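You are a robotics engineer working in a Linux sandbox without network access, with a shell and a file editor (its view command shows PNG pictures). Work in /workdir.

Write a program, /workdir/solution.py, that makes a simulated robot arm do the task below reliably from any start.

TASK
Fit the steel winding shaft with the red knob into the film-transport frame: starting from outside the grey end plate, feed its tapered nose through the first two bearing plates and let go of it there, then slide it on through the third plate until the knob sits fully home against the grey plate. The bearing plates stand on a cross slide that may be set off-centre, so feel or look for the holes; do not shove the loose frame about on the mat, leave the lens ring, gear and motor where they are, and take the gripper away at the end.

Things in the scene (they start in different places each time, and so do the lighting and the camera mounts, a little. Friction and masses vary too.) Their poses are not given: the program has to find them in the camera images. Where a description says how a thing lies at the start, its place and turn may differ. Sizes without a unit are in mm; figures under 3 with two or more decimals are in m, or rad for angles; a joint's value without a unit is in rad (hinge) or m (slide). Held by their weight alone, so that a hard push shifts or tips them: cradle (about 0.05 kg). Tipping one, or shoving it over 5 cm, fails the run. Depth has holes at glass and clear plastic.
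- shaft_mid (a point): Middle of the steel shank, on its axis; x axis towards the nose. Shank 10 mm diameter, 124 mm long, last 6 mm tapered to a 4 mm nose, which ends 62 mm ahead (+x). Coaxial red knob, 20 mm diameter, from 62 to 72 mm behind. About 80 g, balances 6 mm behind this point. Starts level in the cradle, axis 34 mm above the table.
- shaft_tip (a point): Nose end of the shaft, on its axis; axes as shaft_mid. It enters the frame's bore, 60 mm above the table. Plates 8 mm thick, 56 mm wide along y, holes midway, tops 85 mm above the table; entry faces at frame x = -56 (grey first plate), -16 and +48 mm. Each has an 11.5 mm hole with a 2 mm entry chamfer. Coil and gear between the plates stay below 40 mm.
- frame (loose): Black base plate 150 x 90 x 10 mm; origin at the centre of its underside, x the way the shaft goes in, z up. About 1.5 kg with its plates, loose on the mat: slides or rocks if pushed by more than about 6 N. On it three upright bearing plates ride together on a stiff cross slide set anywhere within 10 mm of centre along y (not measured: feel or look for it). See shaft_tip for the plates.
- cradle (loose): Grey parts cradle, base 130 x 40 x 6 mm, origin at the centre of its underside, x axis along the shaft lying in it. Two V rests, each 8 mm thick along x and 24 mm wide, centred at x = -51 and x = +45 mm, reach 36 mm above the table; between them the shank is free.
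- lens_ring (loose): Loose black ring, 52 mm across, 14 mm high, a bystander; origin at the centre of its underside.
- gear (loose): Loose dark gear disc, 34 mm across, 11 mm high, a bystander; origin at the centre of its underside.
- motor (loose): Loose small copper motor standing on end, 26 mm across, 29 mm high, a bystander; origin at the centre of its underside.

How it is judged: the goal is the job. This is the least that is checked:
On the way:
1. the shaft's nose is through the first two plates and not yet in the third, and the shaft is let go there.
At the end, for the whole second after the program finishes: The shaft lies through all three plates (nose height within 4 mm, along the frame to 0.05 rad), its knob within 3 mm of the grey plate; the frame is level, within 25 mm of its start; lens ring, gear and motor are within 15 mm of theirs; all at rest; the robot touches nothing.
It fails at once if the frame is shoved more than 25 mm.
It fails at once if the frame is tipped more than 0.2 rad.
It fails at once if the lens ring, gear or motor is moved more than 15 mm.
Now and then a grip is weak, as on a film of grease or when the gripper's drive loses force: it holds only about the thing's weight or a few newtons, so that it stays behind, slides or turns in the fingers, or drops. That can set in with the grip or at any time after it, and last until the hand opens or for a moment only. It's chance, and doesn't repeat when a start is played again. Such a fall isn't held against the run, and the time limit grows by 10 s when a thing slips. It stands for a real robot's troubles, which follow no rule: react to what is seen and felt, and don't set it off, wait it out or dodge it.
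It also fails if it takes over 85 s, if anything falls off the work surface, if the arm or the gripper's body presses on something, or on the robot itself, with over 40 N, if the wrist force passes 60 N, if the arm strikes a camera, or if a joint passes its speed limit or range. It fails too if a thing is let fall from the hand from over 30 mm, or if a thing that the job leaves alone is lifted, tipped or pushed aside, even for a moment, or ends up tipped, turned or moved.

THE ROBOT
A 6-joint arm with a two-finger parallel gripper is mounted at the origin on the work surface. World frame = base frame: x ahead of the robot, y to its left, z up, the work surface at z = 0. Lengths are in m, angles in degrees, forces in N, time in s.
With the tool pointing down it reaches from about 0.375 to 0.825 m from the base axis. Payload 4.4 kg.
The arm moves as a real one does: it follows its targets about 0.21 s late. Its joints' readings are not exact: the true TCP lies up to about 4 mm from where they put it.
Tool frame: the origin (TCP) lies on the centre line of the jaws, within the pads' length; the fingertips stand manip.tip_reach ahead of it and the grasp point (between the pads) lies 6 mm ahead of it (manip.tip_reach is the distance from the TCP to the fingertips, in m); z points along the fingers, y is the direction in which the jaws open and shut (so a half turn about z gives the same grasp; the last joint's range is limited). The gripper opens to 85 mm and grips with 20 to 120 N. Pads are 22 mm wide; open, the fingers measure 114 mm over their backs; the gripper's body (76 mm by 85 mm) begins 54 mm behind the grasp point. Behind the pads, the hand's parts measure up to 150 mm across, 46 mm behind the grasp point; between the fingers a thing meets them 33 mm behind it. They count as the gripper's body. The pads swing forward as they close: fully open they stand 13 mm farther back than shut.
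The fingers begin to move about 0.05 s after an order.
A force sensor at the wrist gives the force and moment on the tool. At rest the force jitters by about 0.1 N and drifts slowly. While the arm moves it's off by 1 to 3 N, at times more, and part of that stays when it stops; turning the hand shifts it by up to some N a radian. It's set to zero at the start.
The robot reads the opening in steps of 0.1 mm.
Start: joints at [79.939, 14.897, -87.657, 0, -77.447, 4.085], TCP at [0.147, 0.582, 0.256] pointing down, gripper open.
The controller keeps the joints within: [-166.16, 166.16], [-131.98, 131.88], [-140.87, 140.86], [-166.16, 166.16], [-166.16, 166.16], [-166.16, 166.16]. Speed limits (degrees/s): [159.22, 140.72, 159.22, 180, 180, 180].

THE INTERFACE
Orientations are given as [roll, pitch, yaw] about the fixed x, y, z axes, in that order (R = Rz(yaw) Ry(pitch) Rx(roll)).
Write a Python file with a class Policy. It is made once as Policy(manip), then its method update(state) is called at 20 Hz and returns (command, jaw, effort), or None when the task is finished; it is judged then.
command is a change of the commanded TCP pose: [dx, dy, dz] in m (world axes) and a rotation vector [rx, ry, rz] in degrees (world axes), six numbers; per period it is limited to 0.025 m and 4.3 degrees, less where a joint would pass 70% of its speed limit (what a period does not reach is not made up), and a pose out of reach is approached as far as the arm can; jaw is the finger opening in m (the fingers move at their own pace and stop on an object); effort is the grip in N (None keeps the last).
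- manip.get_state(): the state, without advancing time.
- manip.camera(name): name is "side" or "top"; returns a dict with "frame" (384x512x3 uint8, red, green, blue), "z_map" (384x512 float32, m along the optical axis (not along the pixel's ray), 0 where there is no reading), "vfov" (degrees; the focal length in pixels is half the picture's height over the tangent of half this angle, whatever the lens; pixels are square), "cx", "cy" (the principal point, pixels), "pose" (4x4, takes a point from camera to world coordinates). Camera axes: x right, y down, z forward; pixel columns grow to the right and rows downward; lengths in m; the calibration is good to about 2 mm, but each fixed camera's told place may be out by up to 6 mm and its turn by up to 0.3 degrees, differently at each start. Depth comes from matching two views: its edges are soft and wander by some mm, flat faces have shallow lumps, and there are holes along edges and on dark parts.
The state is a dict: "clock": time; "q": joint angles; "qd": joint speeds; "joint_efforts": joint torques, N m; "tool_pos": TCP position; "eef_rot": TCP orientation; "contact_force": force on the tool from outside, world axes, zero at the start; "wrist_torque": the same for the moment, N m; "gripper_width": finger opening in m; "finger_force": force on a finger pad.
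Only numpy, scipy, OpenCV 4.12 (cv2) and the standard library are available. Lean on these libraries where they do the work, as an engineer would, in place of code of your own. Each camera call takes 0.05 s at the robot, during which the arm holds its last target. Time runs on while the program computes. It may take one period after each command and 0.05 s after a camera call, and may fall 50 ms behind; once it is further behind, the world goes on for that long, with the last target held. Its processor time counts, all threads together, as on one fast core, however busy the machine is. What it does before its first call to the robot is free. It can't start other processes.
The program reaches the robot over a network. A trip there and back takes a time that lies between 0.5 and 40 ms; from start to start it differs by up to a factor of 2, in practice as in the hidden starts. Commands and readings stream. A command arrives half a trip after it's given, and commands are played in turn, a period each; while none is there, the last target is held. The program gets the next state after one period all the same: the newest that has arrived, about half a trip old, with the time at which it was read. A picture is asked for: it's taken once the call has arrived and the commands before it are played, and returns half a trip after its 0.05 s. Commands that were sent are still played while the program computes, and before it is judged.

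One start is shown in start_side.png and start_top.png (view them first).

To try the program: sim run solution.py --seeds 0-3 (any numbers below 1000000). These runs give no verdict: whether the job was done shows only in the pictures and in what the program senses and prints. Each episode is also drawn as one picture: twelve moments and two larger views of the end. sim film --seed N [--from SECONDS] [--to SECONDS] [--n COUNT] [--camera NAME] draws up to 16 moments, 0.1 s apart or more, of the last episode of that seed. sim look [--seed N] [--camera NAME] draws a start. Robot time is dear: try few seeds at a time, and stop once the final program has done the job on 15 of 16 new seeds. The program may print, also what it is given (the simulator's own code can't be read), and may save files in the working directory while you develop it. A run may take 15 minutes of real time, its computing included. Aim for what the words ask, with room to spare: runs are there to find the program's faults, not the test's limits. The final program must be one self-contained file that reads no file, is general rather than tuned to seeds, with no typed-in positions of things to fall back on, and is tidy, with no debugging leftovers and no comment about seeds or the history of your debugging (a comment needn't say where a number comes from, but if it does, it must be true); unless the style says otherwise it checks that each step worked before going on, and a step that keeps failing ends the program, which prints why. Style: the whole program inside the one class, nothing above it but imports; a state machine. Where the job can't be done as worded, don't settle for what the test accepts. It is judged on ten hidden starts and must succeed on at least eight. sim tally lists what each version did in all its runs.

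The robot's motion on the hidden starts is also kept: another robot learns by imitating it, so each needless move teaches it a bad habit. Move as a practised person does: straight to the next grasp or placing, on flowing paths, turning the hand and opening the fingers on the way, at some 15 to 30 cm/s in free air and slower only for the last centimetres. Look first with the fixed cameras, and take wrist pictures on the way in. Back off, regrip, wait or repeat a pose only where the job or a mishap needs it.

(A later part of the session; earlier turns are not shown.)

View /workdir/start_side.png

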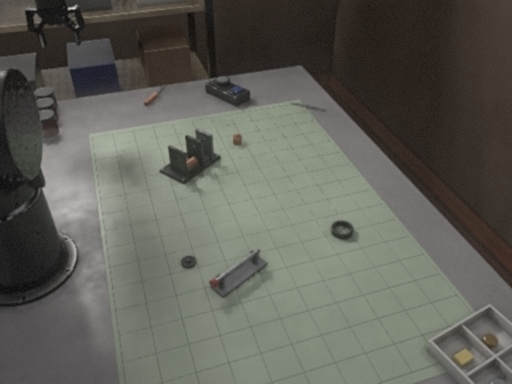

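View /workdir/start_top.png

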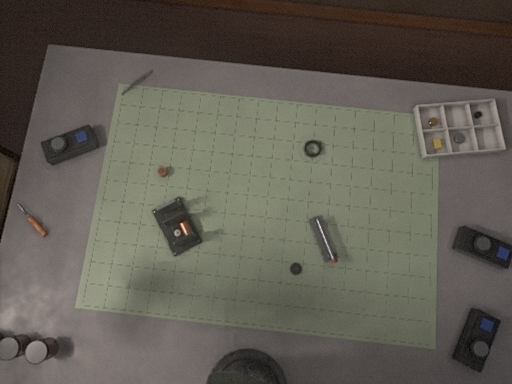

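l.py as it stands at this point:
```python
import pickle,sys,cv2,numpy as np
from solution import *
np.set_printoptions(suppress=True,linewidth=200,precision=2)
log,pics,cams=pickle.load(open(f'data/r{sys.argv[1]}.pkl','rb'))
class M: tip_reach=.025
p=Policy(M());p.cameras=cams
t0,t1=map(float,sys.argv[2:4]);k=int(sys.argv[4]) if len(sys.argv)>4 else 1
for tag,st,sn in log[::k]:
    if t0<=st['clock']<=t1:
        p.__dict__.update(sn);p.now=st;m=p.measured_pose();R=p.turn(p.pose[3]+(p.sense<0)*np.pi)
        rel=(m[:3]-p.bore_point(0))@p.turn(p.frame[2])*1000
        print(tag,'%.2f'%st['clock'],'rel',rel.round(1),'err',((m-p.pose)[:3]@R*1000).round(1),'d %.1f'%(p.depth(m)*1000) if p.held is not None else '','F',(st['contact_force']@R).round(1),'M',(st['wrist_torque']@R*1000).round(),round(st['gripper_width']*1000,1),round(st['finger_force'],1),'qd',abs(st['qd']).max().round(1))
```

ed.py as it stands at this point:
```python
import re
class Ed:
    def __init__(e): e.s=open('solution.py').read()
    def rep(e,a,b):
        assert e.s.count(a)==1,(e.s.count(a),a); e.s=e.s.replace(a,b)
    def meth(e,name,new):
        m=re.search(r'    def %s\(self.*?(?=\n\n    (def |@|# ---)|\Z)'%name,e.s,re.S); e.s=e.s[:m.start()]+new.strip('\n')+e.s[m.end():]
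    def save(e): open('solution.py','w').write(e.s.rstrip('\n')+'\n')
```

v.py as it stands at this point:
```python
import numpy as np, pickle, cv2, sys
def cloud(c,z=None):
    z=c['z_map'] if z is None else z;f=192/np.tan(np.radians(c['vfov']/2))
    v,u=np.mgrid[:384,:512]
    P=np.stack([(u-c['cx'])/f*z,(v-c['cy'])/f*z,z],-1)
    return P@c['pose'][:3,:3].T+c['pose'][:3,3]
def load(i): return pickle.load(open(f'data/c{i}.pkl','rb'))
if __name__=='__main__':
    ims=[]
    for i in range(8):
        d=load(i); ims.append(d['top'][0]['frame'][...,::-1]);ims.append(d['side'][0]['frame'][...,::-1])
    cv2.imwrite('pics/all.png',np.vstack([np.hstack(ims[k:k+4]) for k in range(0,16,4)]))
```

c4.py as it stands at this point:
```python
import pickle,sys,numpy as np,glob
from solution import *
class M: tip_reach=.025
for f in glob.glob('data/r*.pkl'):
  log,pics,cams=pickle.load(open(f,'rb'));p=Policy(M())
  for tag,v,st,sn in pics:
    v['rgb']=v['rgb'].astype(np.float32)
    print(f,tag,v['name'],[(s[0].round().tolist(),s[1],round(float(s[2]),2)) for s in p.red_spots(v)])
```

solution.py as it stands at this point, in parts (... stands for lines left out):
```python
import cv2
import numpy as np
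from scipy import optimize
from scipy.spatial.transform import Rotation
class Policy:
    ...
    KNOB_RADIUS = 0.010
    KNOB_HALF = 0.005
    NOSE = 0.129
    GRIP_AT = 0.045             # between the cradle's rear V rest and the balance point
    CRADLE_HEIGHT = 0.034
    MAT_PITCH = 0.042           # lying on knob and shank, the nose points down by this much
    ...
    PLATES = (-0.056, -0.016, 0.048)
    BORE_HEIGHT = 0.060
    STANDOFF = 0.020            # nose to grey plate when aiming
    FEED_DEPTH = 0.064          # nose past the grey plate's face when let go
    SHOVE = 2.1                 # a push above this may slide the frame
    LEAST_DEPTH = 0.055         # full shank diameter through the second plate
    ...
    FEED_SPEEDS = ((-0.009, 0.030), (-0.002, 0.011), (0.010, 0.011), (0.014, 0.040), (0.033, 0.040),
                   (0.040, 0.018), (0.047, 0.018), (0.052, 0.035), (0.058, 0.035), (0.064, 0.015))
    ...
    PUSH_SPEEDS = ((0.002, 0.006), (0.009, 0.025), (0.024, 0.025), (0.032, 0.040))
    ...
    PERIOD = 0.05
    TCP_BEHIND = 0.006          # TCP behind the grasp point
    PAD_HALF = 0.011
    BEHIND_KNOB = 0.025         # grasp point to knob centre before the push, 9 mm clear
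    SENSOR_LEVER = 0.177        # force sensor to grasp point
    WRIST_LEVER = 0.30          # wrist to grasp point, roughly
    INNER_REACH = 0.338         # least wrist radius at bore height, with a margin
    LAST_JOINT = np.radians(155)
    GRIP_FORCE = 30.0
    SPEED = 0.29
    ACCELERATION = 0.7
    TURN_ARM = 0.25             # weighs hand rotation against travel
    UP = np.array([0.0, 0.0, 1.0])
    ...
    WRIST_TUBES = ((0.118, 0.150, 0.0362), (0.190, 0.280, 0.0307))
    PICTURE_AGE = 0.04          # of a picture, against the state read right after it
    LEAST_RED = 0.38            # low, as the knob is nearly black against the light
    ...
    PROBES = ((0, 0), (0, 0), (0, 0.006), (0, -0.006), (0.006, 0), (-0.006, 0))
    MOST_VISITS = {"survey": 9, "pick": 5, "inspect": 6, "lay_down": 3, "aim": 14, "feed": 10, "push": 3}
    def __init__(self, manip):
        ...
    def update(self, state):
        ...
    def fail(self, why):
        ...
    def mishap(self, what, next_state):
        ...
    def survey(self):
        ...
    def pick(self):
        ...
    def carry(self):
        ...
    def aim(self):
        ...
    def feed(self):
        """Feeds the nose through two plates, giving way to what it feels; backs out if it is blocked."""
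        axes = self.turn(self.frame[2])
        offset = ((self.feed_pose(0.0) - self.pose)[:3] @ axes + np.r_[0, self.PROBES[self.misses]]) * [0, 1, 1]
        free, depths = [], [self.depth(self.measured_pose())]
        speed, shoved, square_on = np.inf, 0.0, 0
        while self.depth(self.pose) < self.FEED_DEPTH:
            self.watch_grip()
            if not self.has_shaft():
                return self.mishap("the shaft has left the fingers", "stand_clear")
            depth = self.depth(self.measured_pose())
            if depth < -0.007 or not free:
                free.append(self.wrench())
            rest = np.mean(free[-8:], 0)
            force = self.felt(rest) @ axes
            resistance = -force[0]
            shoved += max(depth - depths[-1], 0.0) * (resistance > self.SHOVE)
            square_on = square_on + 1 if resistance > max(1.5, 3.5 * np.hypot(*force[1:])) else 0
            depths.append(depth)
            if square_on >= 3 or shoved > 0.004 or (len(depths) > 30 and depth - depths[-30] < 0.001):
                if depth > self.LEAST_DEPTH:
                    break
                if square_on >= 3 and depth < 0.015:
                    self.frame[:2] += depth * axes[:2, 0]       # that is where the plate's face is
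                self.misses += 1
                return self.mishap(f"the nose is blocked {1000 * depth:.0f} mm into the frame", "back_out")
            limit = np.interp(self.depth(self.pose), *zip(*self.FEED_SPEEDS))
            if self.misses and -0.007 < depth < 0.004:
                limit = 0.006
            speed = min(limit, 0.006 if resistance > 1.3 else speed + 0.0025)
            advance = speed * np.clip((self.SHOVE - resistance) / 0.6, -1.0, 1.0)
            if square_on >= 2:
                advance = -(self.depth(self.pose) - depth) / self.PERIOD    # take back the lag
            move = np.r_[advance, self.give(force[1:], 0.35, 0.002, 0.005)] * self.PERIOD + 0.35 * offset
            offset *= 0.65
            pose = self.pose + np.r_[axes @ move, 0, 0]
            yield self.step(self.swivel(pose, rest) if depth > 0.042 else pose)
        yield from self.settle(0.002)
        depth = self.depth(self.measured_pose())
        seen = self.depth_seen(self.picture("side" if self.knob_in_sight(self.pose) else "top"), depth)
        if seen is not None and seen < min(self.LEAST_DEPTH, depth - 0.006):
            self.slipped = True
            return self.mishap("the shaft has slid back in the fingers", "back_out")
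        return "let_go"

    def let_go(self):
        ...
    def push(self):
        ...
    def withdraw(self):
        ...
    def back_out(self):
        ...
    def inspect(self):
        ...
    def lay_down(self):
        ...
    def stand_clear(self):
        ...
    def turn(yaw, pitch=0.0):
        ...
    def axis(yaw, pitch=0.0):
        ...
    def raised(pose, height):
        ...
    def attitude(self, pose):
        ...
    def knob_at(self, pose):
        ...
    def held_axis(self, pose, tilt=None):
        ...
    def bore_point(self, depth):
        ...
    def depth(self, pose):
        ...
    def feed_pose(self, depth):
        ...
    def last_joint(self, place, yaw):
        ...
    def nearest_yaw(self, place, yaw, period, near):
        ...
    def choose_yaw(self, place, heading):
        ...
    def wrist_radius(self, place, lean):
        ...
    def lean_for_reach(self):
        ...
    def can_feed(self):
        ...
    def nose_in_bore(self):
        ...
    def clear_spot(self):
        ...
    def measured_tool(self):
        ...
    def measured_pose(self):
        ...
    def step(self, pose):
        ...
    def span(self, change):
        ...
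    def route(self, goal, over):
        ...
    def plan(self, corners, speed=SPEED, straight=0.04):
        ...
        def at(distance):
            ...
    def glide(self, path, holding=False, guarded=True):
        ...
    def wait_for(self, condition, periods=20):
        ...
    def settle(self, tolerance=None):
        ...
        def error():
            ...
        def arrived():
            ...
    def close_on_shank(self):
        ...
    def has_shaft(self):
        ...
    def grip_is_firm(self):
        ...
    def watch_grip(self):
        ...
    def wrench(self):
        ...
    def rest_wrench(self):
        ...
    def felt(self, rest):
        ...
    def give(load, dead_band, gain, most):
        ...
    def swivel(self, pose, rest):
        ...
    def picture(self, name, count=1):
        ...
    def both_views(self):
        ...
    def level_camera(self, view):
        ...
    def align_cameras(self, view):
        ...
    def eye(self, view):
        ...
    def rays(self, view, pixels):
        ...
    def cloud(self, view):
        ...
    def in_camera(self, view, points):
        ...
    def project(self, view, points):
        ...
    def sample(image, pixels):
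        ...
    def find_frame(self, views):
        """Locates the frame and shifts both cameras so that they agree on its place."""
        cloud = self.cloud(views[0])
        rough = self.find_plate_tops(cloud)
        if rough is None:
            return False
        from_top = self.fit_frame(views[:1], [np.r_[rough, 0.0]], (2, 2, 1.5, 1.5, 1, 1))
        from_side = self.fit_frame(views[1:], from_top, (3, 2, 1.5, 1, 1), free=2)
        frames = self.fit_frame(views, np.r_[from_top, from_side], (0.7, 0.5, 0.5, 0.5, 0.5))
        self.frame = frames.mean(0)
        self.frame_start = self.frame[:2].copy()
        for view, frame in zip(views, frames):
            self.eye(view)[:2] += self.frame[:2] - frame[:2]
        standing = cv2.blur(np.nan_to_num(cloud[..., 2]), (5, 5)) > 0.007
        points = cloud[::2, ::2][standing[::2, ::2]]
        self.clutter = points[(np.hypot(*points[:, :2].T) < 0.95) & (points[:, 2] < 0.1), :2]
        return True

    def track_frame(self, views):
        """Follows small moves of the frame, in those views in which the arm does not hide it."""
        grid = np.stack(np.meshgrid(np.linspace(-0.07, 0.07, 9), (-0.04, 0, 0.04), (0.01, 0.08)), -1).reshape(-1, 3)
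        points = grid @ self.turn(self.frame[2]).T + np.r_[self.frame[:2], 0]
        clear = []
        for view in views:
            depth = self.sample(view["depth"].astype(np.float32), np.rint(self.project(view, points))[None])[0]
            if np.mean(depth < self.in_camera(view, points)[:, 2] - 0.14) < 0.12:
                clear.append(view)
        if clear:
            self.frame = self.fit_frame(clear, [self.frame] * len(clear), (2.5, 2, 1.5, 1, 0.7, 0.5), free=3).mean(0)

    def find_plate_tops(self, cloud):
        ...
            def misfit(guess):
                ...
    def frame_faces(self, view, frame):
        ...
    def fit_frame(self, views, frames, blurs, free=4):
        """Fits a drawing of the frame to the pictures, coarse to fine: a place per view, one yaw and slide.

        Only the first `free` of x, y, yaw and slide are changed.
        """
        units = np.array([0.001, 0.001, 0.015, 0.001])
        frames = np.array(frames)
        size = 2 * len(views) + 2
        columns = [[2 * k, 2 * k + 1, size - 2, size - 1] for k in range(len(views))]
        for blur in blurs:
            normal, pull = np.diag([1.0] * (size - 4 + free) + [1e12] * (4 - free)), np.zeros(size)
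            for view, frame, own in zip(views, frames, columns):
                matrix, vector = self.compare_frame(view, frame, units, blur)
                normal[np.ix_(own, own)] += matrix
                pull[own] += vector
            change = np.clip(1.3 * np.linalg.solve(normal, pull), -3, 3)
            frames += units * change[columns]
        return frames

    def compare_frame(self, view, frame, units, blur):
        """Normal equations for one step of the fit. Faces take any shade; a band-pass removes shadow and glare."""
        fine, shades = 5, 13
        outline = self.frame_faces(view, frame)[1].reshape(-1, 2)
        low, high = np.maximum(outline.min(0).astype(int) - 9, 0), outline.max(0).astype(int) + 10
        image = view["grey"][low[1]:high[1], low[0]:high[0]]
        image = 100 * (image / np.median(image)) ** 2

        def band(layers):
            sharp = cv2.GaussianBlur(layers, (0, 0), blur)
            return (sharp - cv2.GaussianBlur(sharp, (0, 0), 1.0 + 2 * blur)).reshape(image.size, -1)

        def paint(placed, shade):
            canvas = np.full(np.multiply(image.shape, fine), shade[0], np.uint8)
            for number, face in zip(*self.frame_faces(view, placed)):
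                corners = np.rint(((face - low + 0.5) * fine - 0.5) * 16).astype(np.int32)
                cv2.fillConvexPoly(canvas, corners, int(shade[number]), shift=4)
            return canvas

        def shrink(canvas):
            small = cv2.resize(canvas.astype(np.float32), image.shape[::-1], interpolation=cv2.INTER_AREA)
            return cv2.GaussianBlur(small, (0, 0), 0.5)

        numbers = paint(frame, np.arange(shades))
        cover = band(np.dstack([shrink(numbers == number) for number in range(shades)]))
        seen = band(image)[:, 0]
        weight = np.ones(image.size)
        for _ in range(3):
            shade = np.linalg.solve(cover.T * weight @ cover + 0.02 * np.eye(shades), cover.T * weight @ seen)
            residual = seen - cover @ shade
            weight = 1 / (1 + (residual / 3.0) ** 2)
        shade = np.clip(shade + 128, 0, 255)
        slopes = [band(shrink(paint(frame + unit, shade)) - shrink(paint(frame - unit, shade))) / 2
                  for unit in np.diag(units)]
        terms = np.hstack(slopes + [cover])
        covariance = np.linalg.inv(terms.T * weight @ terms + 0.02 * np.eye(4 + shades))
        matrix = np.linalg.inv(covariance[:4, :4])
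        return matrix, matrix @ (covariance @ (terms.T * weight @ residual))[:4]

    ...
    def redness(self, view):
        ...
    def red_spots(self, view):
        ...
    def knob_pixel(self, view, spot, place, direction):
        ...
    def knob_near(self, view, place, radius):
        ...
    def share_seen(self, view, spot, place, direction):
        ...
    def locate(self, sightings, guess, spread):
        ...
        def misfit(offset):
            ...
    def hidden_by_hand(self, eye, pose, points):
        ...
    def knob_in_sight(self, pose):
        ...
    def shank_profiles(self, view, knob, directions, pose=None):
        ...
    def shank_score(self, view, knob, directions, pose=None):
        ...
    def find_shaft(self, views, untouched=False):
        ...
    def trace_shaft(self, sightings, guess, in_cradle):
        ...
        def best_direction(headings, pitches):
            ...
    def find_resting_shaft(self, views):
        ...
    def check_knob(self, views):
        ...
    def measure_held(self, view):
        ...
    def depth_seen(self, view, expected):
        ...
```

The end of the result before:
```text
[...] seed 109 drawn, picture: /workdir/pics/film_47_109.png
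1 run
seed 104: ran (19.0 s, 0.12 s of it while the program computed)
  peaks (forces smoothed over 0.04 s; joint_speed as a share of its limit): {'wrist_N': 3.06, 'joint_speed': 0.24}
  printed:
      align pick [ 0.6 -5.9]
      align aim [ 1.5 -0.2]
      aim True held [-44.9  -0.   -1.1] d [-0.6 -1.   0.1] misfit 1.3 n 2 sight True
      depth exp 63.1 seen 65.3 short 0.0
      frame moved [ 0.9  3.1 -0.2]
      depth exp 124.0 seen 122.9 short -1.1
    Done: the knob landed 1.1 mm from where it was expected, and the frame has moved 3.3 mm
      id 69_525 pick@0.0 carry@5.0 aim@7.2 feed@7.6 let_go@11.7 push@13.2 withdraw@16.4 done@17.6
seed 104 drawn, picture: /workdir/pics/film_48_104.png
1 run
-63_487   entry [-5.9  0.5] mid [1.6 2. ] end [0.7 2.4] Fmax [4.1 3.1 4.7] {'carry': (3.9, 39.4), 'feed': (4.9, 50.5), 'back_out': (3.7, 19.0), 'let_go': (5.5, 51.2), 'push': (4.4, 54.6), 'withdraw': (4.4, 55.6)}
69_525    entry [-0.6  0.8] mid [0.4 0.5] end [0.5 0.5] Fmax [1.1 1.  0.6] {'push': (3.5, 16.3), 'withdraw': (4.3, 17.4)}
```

```bash
cd /workdir; cat > c7.py <<'E'
import pickle,numpy as np,sys,cv2
from solution import *
np.set_printoptions(suppress=True,linewidth=200,precision=1)
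class M: tip_reach=.025
n=sys.argv[1];log,pics,cams=pickle.load(open(f'data/r{n}.pkl','rb'));p=Policy(M());V=[];ims=[]
def prep(v):
    v['rgb']=v['rgb'].astype(np.float32);v['grey']=cv2.cvtColor(v['rgb'],cv2.COLOR_RGB2GRAY);v['depth']=v['depth']/1e4;p.cameras[v['name']]=v['cam'].copy();return v
def show(v,f,extra=None):
    polys=p.frame_faces(v,f)[1];u,w=polys.reshape(-1,2).mean(0).astype(int)-50
    im=cv2.resize((255*(v['rgb'][w:w+100,u:u+100,::-1]/255)**.6).astype(np.uint8),None,fx=6,fy=6,interpolation=cv2.INTER_CUBIC)
    for q in polys: cv2.polylines(im,[((q-[u,w]+.5)*6).astype(np.int32)],True,(0,0,255),1)
    if extra is not None:
        for a in p.project(v,extra): cv2.circle(im,tuple(((a-[u,w]+.5)*6).astype(int)),2,(0,255,0),-1)
    ims.append(im)
V=[prep(x[1]) for x in pics[:2]]
ff=p.fit_frame
def spy(*a,**k):
    r=ff(*a,**k);print(r*[1000,1000,57.3,1000]);return r
p.fit_frame=spy;print(p.find_plate_tops(p.cloud(V[0]))*[1000,1000,57.3]);p.find_frame(V)
for v in V: show(v,p.frame)
k=[i for i,x in enumerate(pics) if x[0]=='aim'][1]
for tag,v,st,sn in pics[k-1:k+1]+[x for x in pics if x[0]=='withdraw' or x[0]=='feed']:
    prep(v);p.__dict__.update(sn);show(v,p.frame,p.knob_at(v['hand'])+np.linspace(0,.129,10)[:,None]*p.held_axis(v['hand']) if p.held is not None else None)
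ims=(ims*2)[:6]
cv2.imwrite('pics/z.png',np.vstack([np.hstack(ims[:3]),np.hstack(ims[3:])]))
E
python3 c7.py -63_487; python3 l.py -63_487 46.8 51 3
```

View /workdir/pics/z.png

```text
[488.8 151.5 -62.2]
[[488.1 153.  -62.9   2.2]]
[[486.8 152.2 -62.9   2.2]]
[[487.9 152.9 -63.2   2.3]
 [486.2 151.4 -63.2   2.3]]
feed 46.83 rel [-89.3   2.4  13.2] err [-1.9 -0.2 -0.3] d -2.1 F [ 0.4  2.3 -0.8] M [ 16. -34.  21.] 8.3 31.1 qd 1.0
feed 46.98 rel [-88.3   2.5  13.2] err [-1.8 -0.1 -0.3] d -1.1 F [ 0.6  2.2 -0.6] M [  9. -28.  17.] 8.3 31.1 qd 1.0
feed 47.13 rel [-87.4   2.5  13.2] err [-1.8 -0.1 -0.3] d -0.2 F [ 0.4  2.2 -0.6] M [ 19. -33.  24.] 8.3 31.1 qd 0.7
feed 47.28 rel [-86.3   1.9  13.2] err [-1.6 -0.6 -0.3] d 0.9 F [ 0.1  2.2 -0.6] M [ 12. -29.  17.] 8.3 31.1 qd 0.9
feed 47.43 rel [-85.4   2.   13.3] err [-1.6 -0.6 -0.2] d 1.8 F [ 0.5  2.2 -0.6] M [ 13. -31.  20.] 8.3 31.1 qd 0.8
feed 47.58 rel [-84.5   2.2  13.9] err [-1.6 -0.4  0.3] d 2.7 F [ 0.5  2.3 -0.6] M [ 21. -31.  17.] 8.3 31.1 qd 0.7
feed 47.73 rel [-83.7   2.3  14. ] err [-1.7 -0.2  0.5] d 3.6 F [ 0.4  2.1 -1. ] M [  4. -36.  24.] 8.3 31.1 qd 0.7
feed 47.88 rel [-82.9   3.4  14.7] err [-2.2  0.8  1.2] d 4.3 F [ 0.5  2.3 -0.7] M [ 16. -29.  26.] 8.3 31.1 qd 0.8
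feed 48.03 rel [-82.2   3.5  14.7] err [-3.2  0.9  1.1] d 5.0 F [ 0.4  2.1 -0.7] M [ 10. -40.  19.] 8.3 31.1 qd 0.9
feed 48.18 rel [-80.8   3.6  14.7] err [-3.4  1.   1.1] d 6.4 F [ 0.5  1.9 -0.8] M [  7. -31.  10.] 8.3 31.1 qd 1.7
feed 48.33 rel [-79.2   3.7  14.7] err [-3.8  1.1  1.1] d 8.0 F [ 0.7  2.2 -0.8] M [  8. -32.   9.] 8.3 31.1 qd 1.4
feed 48.48 rel [-77.4   3.8  14.7] err [-5.2  1.2  1.1] d 9.8 F [ 0.5  2.3 -0.5] M [ 12. -26.  11.] 8.3 31.1 qd 2.0
feed 48.63 rel [-75.    3.5  14.7] err [-7.   0.9  1.1] d 12.2 F [ 0.2  2.4 -0.4] M [ 13. -33.  19.] 8.3 31.1 qd 2.2
feed 48.78 rel [-71.5   3.7  14.7] err [-8.9  1.1  1.1] d 15.7 F [ 0.4  1.8 -0.9] M [ 15. -23.  22.] 8.3 31.1 qd 3.1
feed 48.93 rel [-66.9   4.   14.7] err [-10.3   1.4   1.1] d 20.3 F [ 0.6  2.  -0.1] M [-26. -24.   2.] 8.3 31.1 qd 3.8
feed 49.08 rel [-61.4   4.3  14.9] err [-10.5   1.9   1.2] d 25.8 F [ 0.3  0.8 -0.4] M [-190.   17.  -41.] 8.3 31.1 qd 4.4
feed 49.23 rel [-55.5   4.3  15.5] err [-8.4  2.   1.8] d 31.7 F [ 0.5  0.9 -0.8] M [-226.   45.  -37.] 8.3 31.0 qd 4.3
feed 49.38 rel [-50.4   3.9  15.2] err [-6.1  1.8  1.6] d 36.8 F [ 0.3  2.3 -0.4] M [ 22. -44.  23.] 8.3 31.1 qd 3.2
feed 49.53 rel [-47.    2.6  14.3] err [-5.3  0.5  0.7] d 40.2 F [ 0.3  2.3 -0.2] M [ 83. -21.  43.] 8.3 31.2 qd 2.3
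feed 49.68 rel [-44.2   2.5  14.2] err [-5.3  0.2  0.4] d 43.0 F [ 0.3  2.2 -0.4] M [128. -14.  46.] 8.3 31.2 qd 2.0
feed 49.83 rel [-41.5   2.4  14.3] err [-6.1 -0.   0.3] d 45.7 F [0.1 3.3 0. ] M [227.   7.  49.] 8.3 31.2 qd 2.3
feed 49.98 rel [-38.4   2.1  14.2] err [-7.8 -1.   0.1] d 48.8 F [-0.2  4.4  0.1] M [423.  63.  90.] 8.3 31.4 qd 2.6
feed 50.13 rel [-34.4   1.6  14.2] err [-8.6 -2.2 -0.1] d 52.8 F [-0.4  4.   0.1] M [431.  48.  99.] 8.3 31.4 qd 3.4
feed 50.28 rel [-29.6   1.1  14.2] err [-6.8 -3.4 -0.4] d 57.7 F [-0.1  5.   0.3] M [526.  48. 120.] 8.3 31.5 qd 3.6
feed 50.43 rel [-25.5   1.9  15.2] err [-2.7 -2.6  0.6] d 61.7 F [ 0.5  1.8 -0.7] M [  4. -48.  17.] 8.3 31.1 qd 2.6
let_go 50.58 rel [-23.7   3.9  15.8] err [-0.9 -0.6  1.2] d 63.5 F [-0.3  1.3 -4.2] M [-150.  199.   15.] 8.3 30.8 qd 1.5
let_go 50.79 rel [-23.4   4.2  14.9] err [ 0.6 -0.2  0.6]  F [0.3 2.2 0.3] M [ 12. -37.  20.] 20.4 0.0 qd 0.2
let_go 50.94 rel [-23.    4.4  15. ] err [11.8  0.4  3.4]  F [0.3 2.  0.3] M [ 18. -38.  18.] 39.8 0.0 qd 0.3
```

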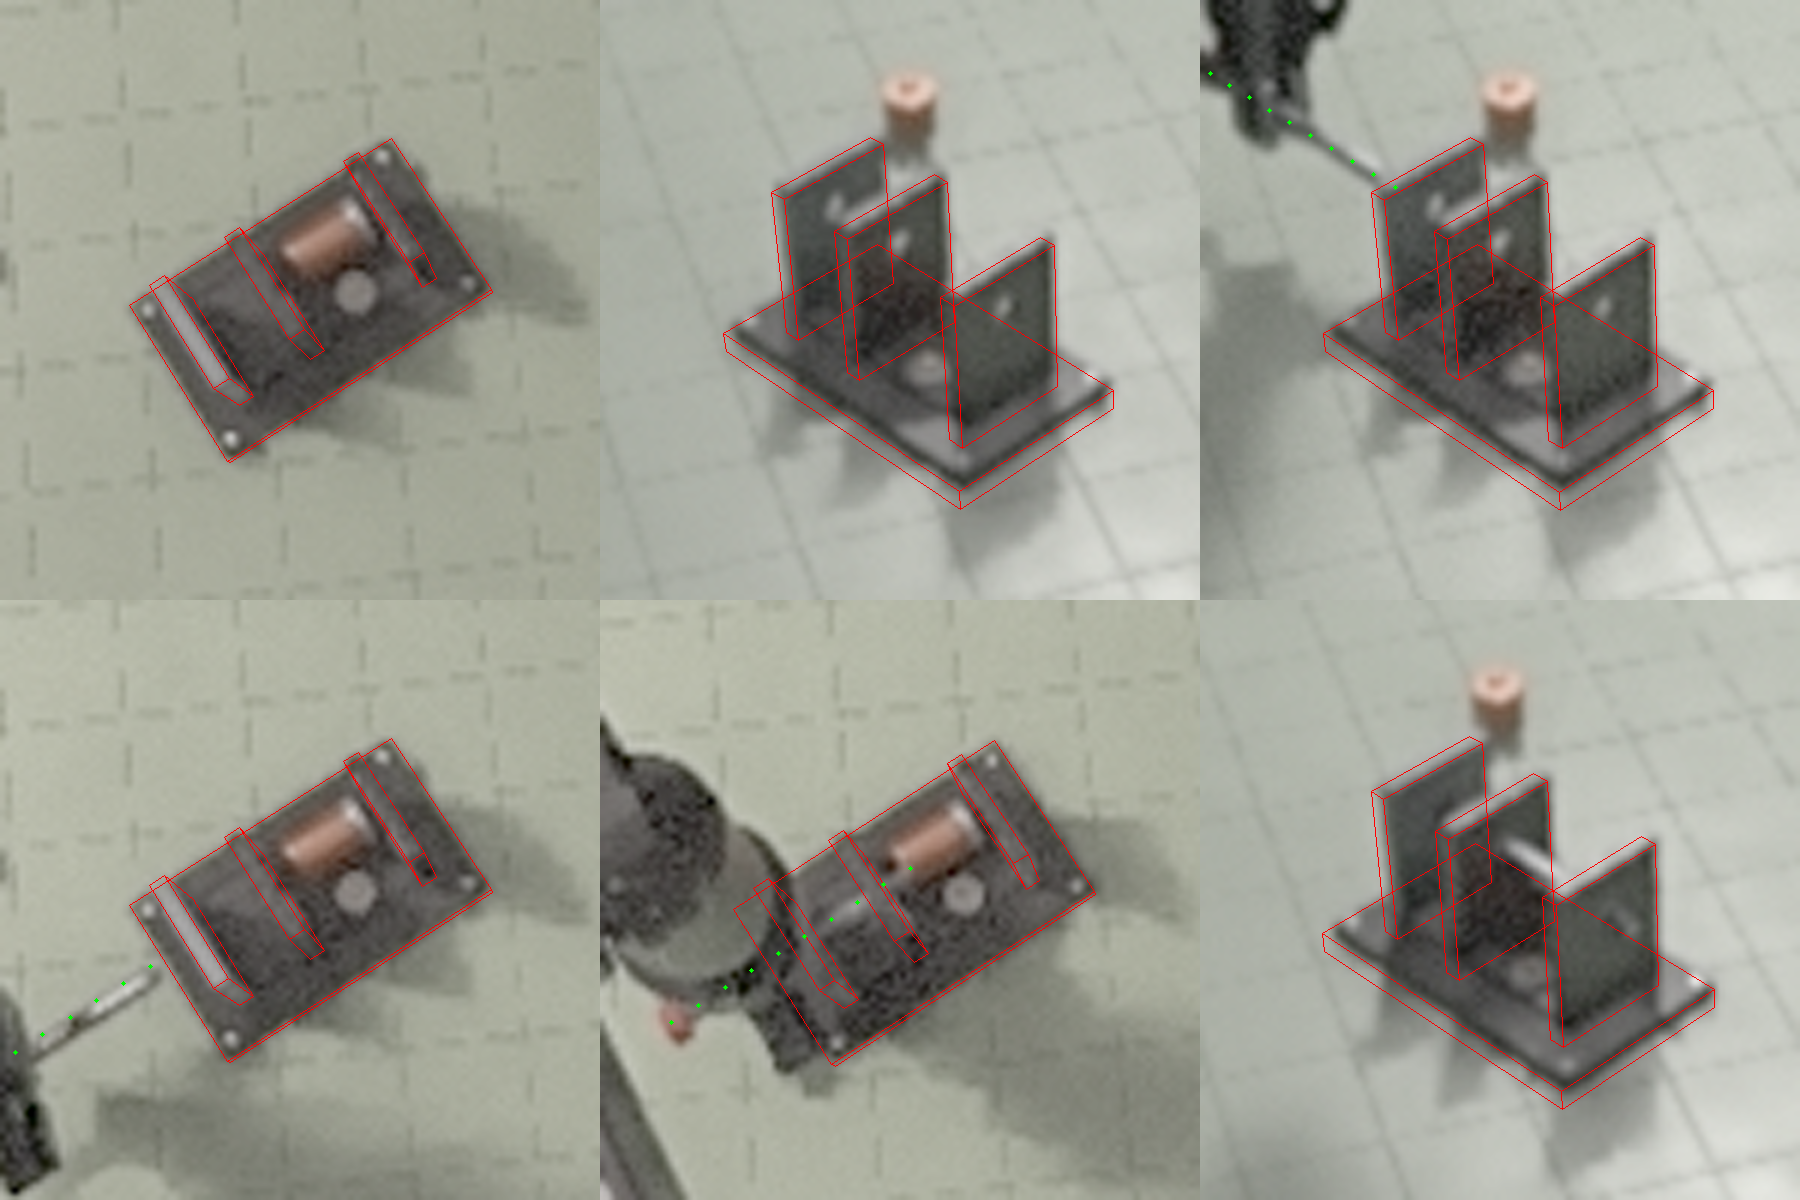

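```bash
cd /workdir; cp solution.py v1.py; python3 - <<'E'
from ed import Ed
e=Ed()
e.rep('''        from_side = self.fit_frame(views[1:], from_top, (3, 2, 1.5, 1, 1), free=2)
        frames = self.fit_frame(views, np.r_[from_top, from_side], (0.7, 0.5, 0.5, 0.5, 0.5))
''','''        from_side = self.place_frame(views[1], from_top[0])
        frames = self.fit_frame(views, [from_top[0], from_side], (0.7, 0.5, 0.5, 0.5, 0.5))
''')
e.rep('''            self.frame = self.fit_frame(clear, [self.frame] * len(clear), (2.5, 2, 1.5, 1, 0.7, 0.5), free=3).mean(0)
''','''            frames = [self.place_frame(view, self.frame) for view in clear]
            self.frame = self.fit_frame(clear, frames, (0.7, 0.5, 0.5), free=3).mean(0)

    def place_frame(self, view, frame):
        """Finds the frame's x and y in one view. A scan along the line of sight tells its parallel edges apart."""
        frame = self.fit_frame([view], [frame], (3, 2, 1.5), free=2)[0]
        sight = frame[:2] - self.eye(view)[:2]
        options = frame + np.arange(-6, 7)[:, None] * np.r_[0.0025 * sight / np.linalg.norm(sight), 0, 0]
        best = max(options, key=lambda option: self.compare_frame(view, option, 0.6))
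        return self.fit_frame([view], [best], (0.7, 0.7), free=2)[0]
''')
e.rep("self.compare_frame(view, frame, units, blur)","self.compare_frame(view, frame, blur, units)")
e.rep('''    def compare_frame(self, view, frame, units, blur):
        """Normal equations for one step of the fit. Faces take any shade; a band-pass removes shadow and glare."""''','''    def compare_frame(self, view, frame, blur, units=None):
        """How much of the picture a drawing of the frame explains or, given `units`, the normal equations to move it.

        Each face takes the shade that fits best, and a band-pass removes shadow and glare.
        """''')
e.rep("        image = 100 * (image / np.median(image)) ** 2\n","        image = 100 * (image / view[\"brightness\"]) ** 2\n")
e.rep("""        image = view["grey"][low[1]:high[1], low[0]:high[0]]
""","""        image = view["grey"][low[1]:high[1], low[0]:high[0]]
        view.setdefault("brightness", np.median(image))
""")
e.rep("""        shade = np.clip(shade + 128, 0, 255)
""","""        if units is None:
            return np.sum(np.hypot(seen, 3.0) - np.hypot(residual, 3.0))
        shade = np.clip(shade + 128, 0, 255)
""")
e.rep("""            move = np.r_[advance, self.give(force[1:], 0.35, 0.002, 0.005)] * self.PERIOD + 0.35 * offset
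""","""            give = self.give(force[1:], 0.35, 0.002, 0.005)
            lead = ((self.pose - self.measured_pose())[:3] @ axes)[1:]
            give[np.sign(give) * lead > 0.002] = 0.0        # a sticking joint has yet to catch up
            move = np.r_[advance, give] * self.PERIOD + 0.35 * offset
""")
e.save()
E
cat > c8.py <<'E'
import pickle,numpy as np,glob,cv2,time,solution,v1
from v import load
np.set_printoptions(suppress=True,linewidth=220,precision=1)
class M:
    tip_reach=.025
    def __init__(s,d=None): s.d=d;s.k=0
    def camera(s,n): s.k+=1;return s.d[n][s.k%2]
    def get_state(s): return s.d['st']
def sets():
    for i in range(8):
        d=load(i);p=v1.Policy(M(d));p.now=d['st'];V=p.both_views();yield str(i),V,p.cameras
    for f in sorted(glob.glob('data/r*.pkl')):
        V=[x[1] for x in pickle.load(open(f,'rb'))[1][:2]]
        for v in V: v['rgb']=v['rgb'].astype(np.float32);v['grey']=cv2.cvtColor(v['rgb'],cv2.COLOR_RGB2GRAY);v['depth']=v['depth']/1e4
        yield f[6:-4],V,{v['name']:v['cam'] for v in V}
ims=[]
for n,V,C in sets():
    o=[]
    for mod in(v1,solution):
        p=mod.Policy(M());p.cameras={k:c.copy() for k,c in C.items()};t=time.time();p.find_frame(V);t=time.time()-t
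        o.append(np.r_[(p.cameras['side']-C['side'])[:2,3]*2000,p.frame[2]*57.3,p.frame[3]*1000])
    s=p.frame[:2]-p.eye(V[1])[:2];s/=np.linalg.norm(s)
    g=np.array([p.compare_frame(V[1],p.frame+np.r_[s*d,0,0],.6) for d in np.arange(-6,7)*.0025])
    y=p.turn(p.frame[2])[:2,1];h=np.array([sum(p.compare_frame(v,p.frame+np.r_[y*d,0,d],.6) for v in V) for d in np.arange(-4,5)*.0025])
    print(n.ljust(9),o[0],o[1],'CHANGED' if abs(o[0]-o[1]).max()>1.5 else '',(g/g[6]*100).astype(int),(h/h[4]*100).astype(int),round(t,2))
    v=V[1];polys=p.frame_faces(v,p.frame)[1];u,w=polys.reshape(-1,2).mean(0).astype(int)-40
    im=cv2.resize((255*(v['rgb'][w:w+80,u:u+80,::-1]/255)**.6).astype(np.uint8),None,fx=4,fy=4,interpolation=cv2.INTER_CUBIC)
    for q in polys:
        for a in q: cv2.circle(im,tuple(((a-[u,w]+.5)*4).astype(int)),2,(0,0,255),-1)
    cv2.putText(im,n,(3,14),0,.5,(255,0,0));ims.append(im)
while len(ims)%6: ims.append(ims[0]*0)
cv2.imwrite('pics/z.png',np.vstack([np.hstack(ims[k:k+6]) for k in range(0,len(ims),6)]))
E
OMP_NUM_THREADS=1 python3 c8.py
```

View /workdir/pics/z.png

```text
0         [ 1.7 -0.5 63.5  6.3] [ 1.7 -0.5 63.5  6.4]  [ 40  53  62  66  74  88 100  88  70  55  45  36  28] [ 65  69  76  89 100  89  75  65  58] 0.73
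1         [ -4.7   7.6 -96.7  -3. ] [ -4.8   7.6 -96.7  -3. ]  [ 48  64  72  78  86  95 100  91  74  55  40  28  20] [ 62  66  75  88 100  89  71  57  47] 0.62
2         [-1.3 -5.6 30.  -8.3] [-1.8 -8.4 29.9 -8.7] CHANGED [ 58  72  71  67  73  90 100  81  52  29  19  17  17] [ 68  74  81  91 100  93  81  70  63] 0.75
3         [ 1.1 -3.6 79.7  2.6] [ 1.  -4.  79.7  2.6]  [ 44  57  66  71  76  89 100  86  66  52  45  38  31] [ 66  72  80  93 100  90  80  75  73] 0.59
4         [ 2.5  6.1 84.5  2.5] [ 2.5  6.1 84.5  2.4]  [ 50  54  48  45  56  80 100  79  49  29  21  23  24] [ 70  77  86  95 100  96  89  83  79] 0.69
5         [ -1.5  -1.6 -18.5  -3.7] [ -1.7  -2.5 -18.5  -3.5]  [ 62  73  79  81  85  95 100  93  75  57  45  38  34] [ 90  92  96  98 100  98  95  91  89] 0.58
6         [ 1.8  5.8 15.1 -7.7] [ 1.9  5.9 15.2 -8. ]  [ 22  33  49  67  83  93 100 101  97  91  80  67  55] [ 60  69  78  90 100  95  80  66  56] 0.71
7         [  -3.4    0.2 -101.     9.4] [  -4.    -2.4 -100.9    9.4] CHANGED [ 51  66  75  81  88  96 100  94  82  67  52  40  33] [ 57  60  68  84 100  85  65  53  45] 0.61
-125_461  [   0.5    5.1 -125.6    2.3] [   1.4    5.6 -125.6    3. ]  [ 34  47  62  75  85  94 100  98  89  74  55  38  24] [ 52  59  72  88 100  87  71  59  52] 0.67
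-175_492  [  -0.    -0.8 -175.6    7.4] [  -0.    -0.7 -175.6    7.4]  [ 43  59  66  71  79  92 100  87  65  46  35  28  24] [ 81  86  92  97 100  96  92  87  82] 0.65
-49_541   [  3.1   5.1 -49.1   2.7] [  3.4   4.6 -49.1   2.8]  [ 29  44  63  78  87  95 100  92  76  60  46  40  38] [ 62  68  79  90 100  93  78  64  55] 0.66
-51_558   [  5.1  -1.4 -51.5   2.4] [  4.7  -1.8 -51.5   2.2]  [ 31  44  58  67  78  91 100  89  70  54  44  40  37] [ 67  75  85  96 100  91  79  68  60] 0.61
-56_590   [ -4.5   0.7 -56.2  -6.1] [ -4.5   0.6 -56.2  -6.1]  [ 66  69  67  68  75  87 100  89  67  47  33  26  23] [ 69  71  77  87 100  94  77  63  52] 0.72
-58_653   [  8.3  -0.8 -59.    5.2] [ 11.9   9.9 -59.3   5.5] CHANGED [ 13  18  27  42  65  87 100  94  83  83  98 111 105] [ 93 102 109 109 100  86  73  64  58] 0.69
-59_528   [  2.2  -4.8 -59.9  -0.5] [  2.   -5.3 -59.9  -0.6]  [ 18  33  53  70  82  92 100  93  75  55  40  30  21] [ 61  70  78  90 100  94  81  68  60] 0.78
-63_487   [  1.7   1.5 -63.2   2.3] [  0.2  -4.7 -63.2   3. ] CHANGED [ 50  71  87  90  90  94 100  91  70  45  26  14  10] [ 57  65  76  88 100  90  72  58  49] 0.72
-82_420   [  7.1  -3.2 -82.4  -2. ] [  7.1  -3.8 -82.4  -1.8]  [ 39  54  66  76  84  94 100  91  74  55  38  26  18] [ 57  63  74  90 100  87  70  59  52] 0.73
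-97_504   [  1.5  -3.6 -97.1   1.7] [  1.3  -4.6 -97.1   1.9]  [ 42  58  71  79  86  95 100  92  78  62  48  37  28] [ 65  69  76  89 100  89  73  61  53] 0.75
115_610   [  4.2  -0.2 115.8   9.1] [  2.2  -4.3 116.1   9.1] CHANGED [ 57  69  70  71  78  91 100  82  59  39  28  22  20] [ 52  60  73  88 100  95  83  75  65] 0.72
151_505   [  0.7   4.8 151.3  -4.6] [  0.6   4.8 151.4  -4.9]  [ 40  54  66  75  83  93 100  94  78  61  47  38  33] [ 75  83  90  97 100  96  91  84  77] 0.68
151_509   [  0.7   4.8 151.3  -4.6] [  0.6   4.8 151.4  -4.9]  [ 40  54  66  75  83  93 100  94  78  61  47  38  33] [ 75  83  90  97 100  96  91  84  77] 0.7
159_589   [  0.3   4.6 159.3  -8.7] [  0.2   4.6 159.3  -8.8]  [ 58  63  67  68  74  87 100  91  70  54  53  60  58] [ 80  86  91  96 100  97  94  92  89] 0.63
15_555    [ 2.   4.9 15.  -8.4] [ 2.1  5.4 15.1 -8.2]  [ 23  34  50  68  83  94 100 101  96  88  77  65  55] [ 61  70  78  90 100  94  79  65  55] 0.57
171_546   [  1.1   0.6 171.8  -1.6] [  1.    0.3 171.8  -1.5]  [ 57  62  63  69  80  93 100  86  66  51  43  41  41] [ 79  85  91  97 100  98  96  92  89] 0.67
60_629    [ 0.7  5.9 60.4  3. ] [ 0.7  5.9 60.4  3. ]  [ 52  60  66  73  81  92 100  92  77  61  51  44  38] [ 59  64  73  89 100  88  73  62  55] 0.51
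62_542    [ 2.6  0.6 62.9 -3.5] [ 2.7  0.6 62.9 -3.5]  [ 44  53  59  66  76  89 100  89  71  55  44  37  29] [ 58  66  76  90 100  90  74  62  55] 0.71
69_525    [ 1.1 -1.5 69.4 -3.2] [ 0.  -4.5 69.4 -2.9] CHANGED [ 43  50  57  63  78  90 100  88  80  69  62  48  37] [ 57  63  73  88 100  89  74  64  58] 0.59
74_610    [-1.3  1.3 74.2 -0.1] [-2.1 -1.1 74.3 -0.2] CHANGED [ 42  54  62  73  87  99 100  95  93  85  70  54  39] [ 50  58  72  89 100  88  68  58  52] 0.68
84_523    [ 2.5  6.4 84.5  2.5] [ 2.5  6.5 84.5  2.5]  [ 50  54  48  45  56  81 100  79  49  29  21  24  24] [ 70  77  87  96 100  96  89  83  79] 0.53
```

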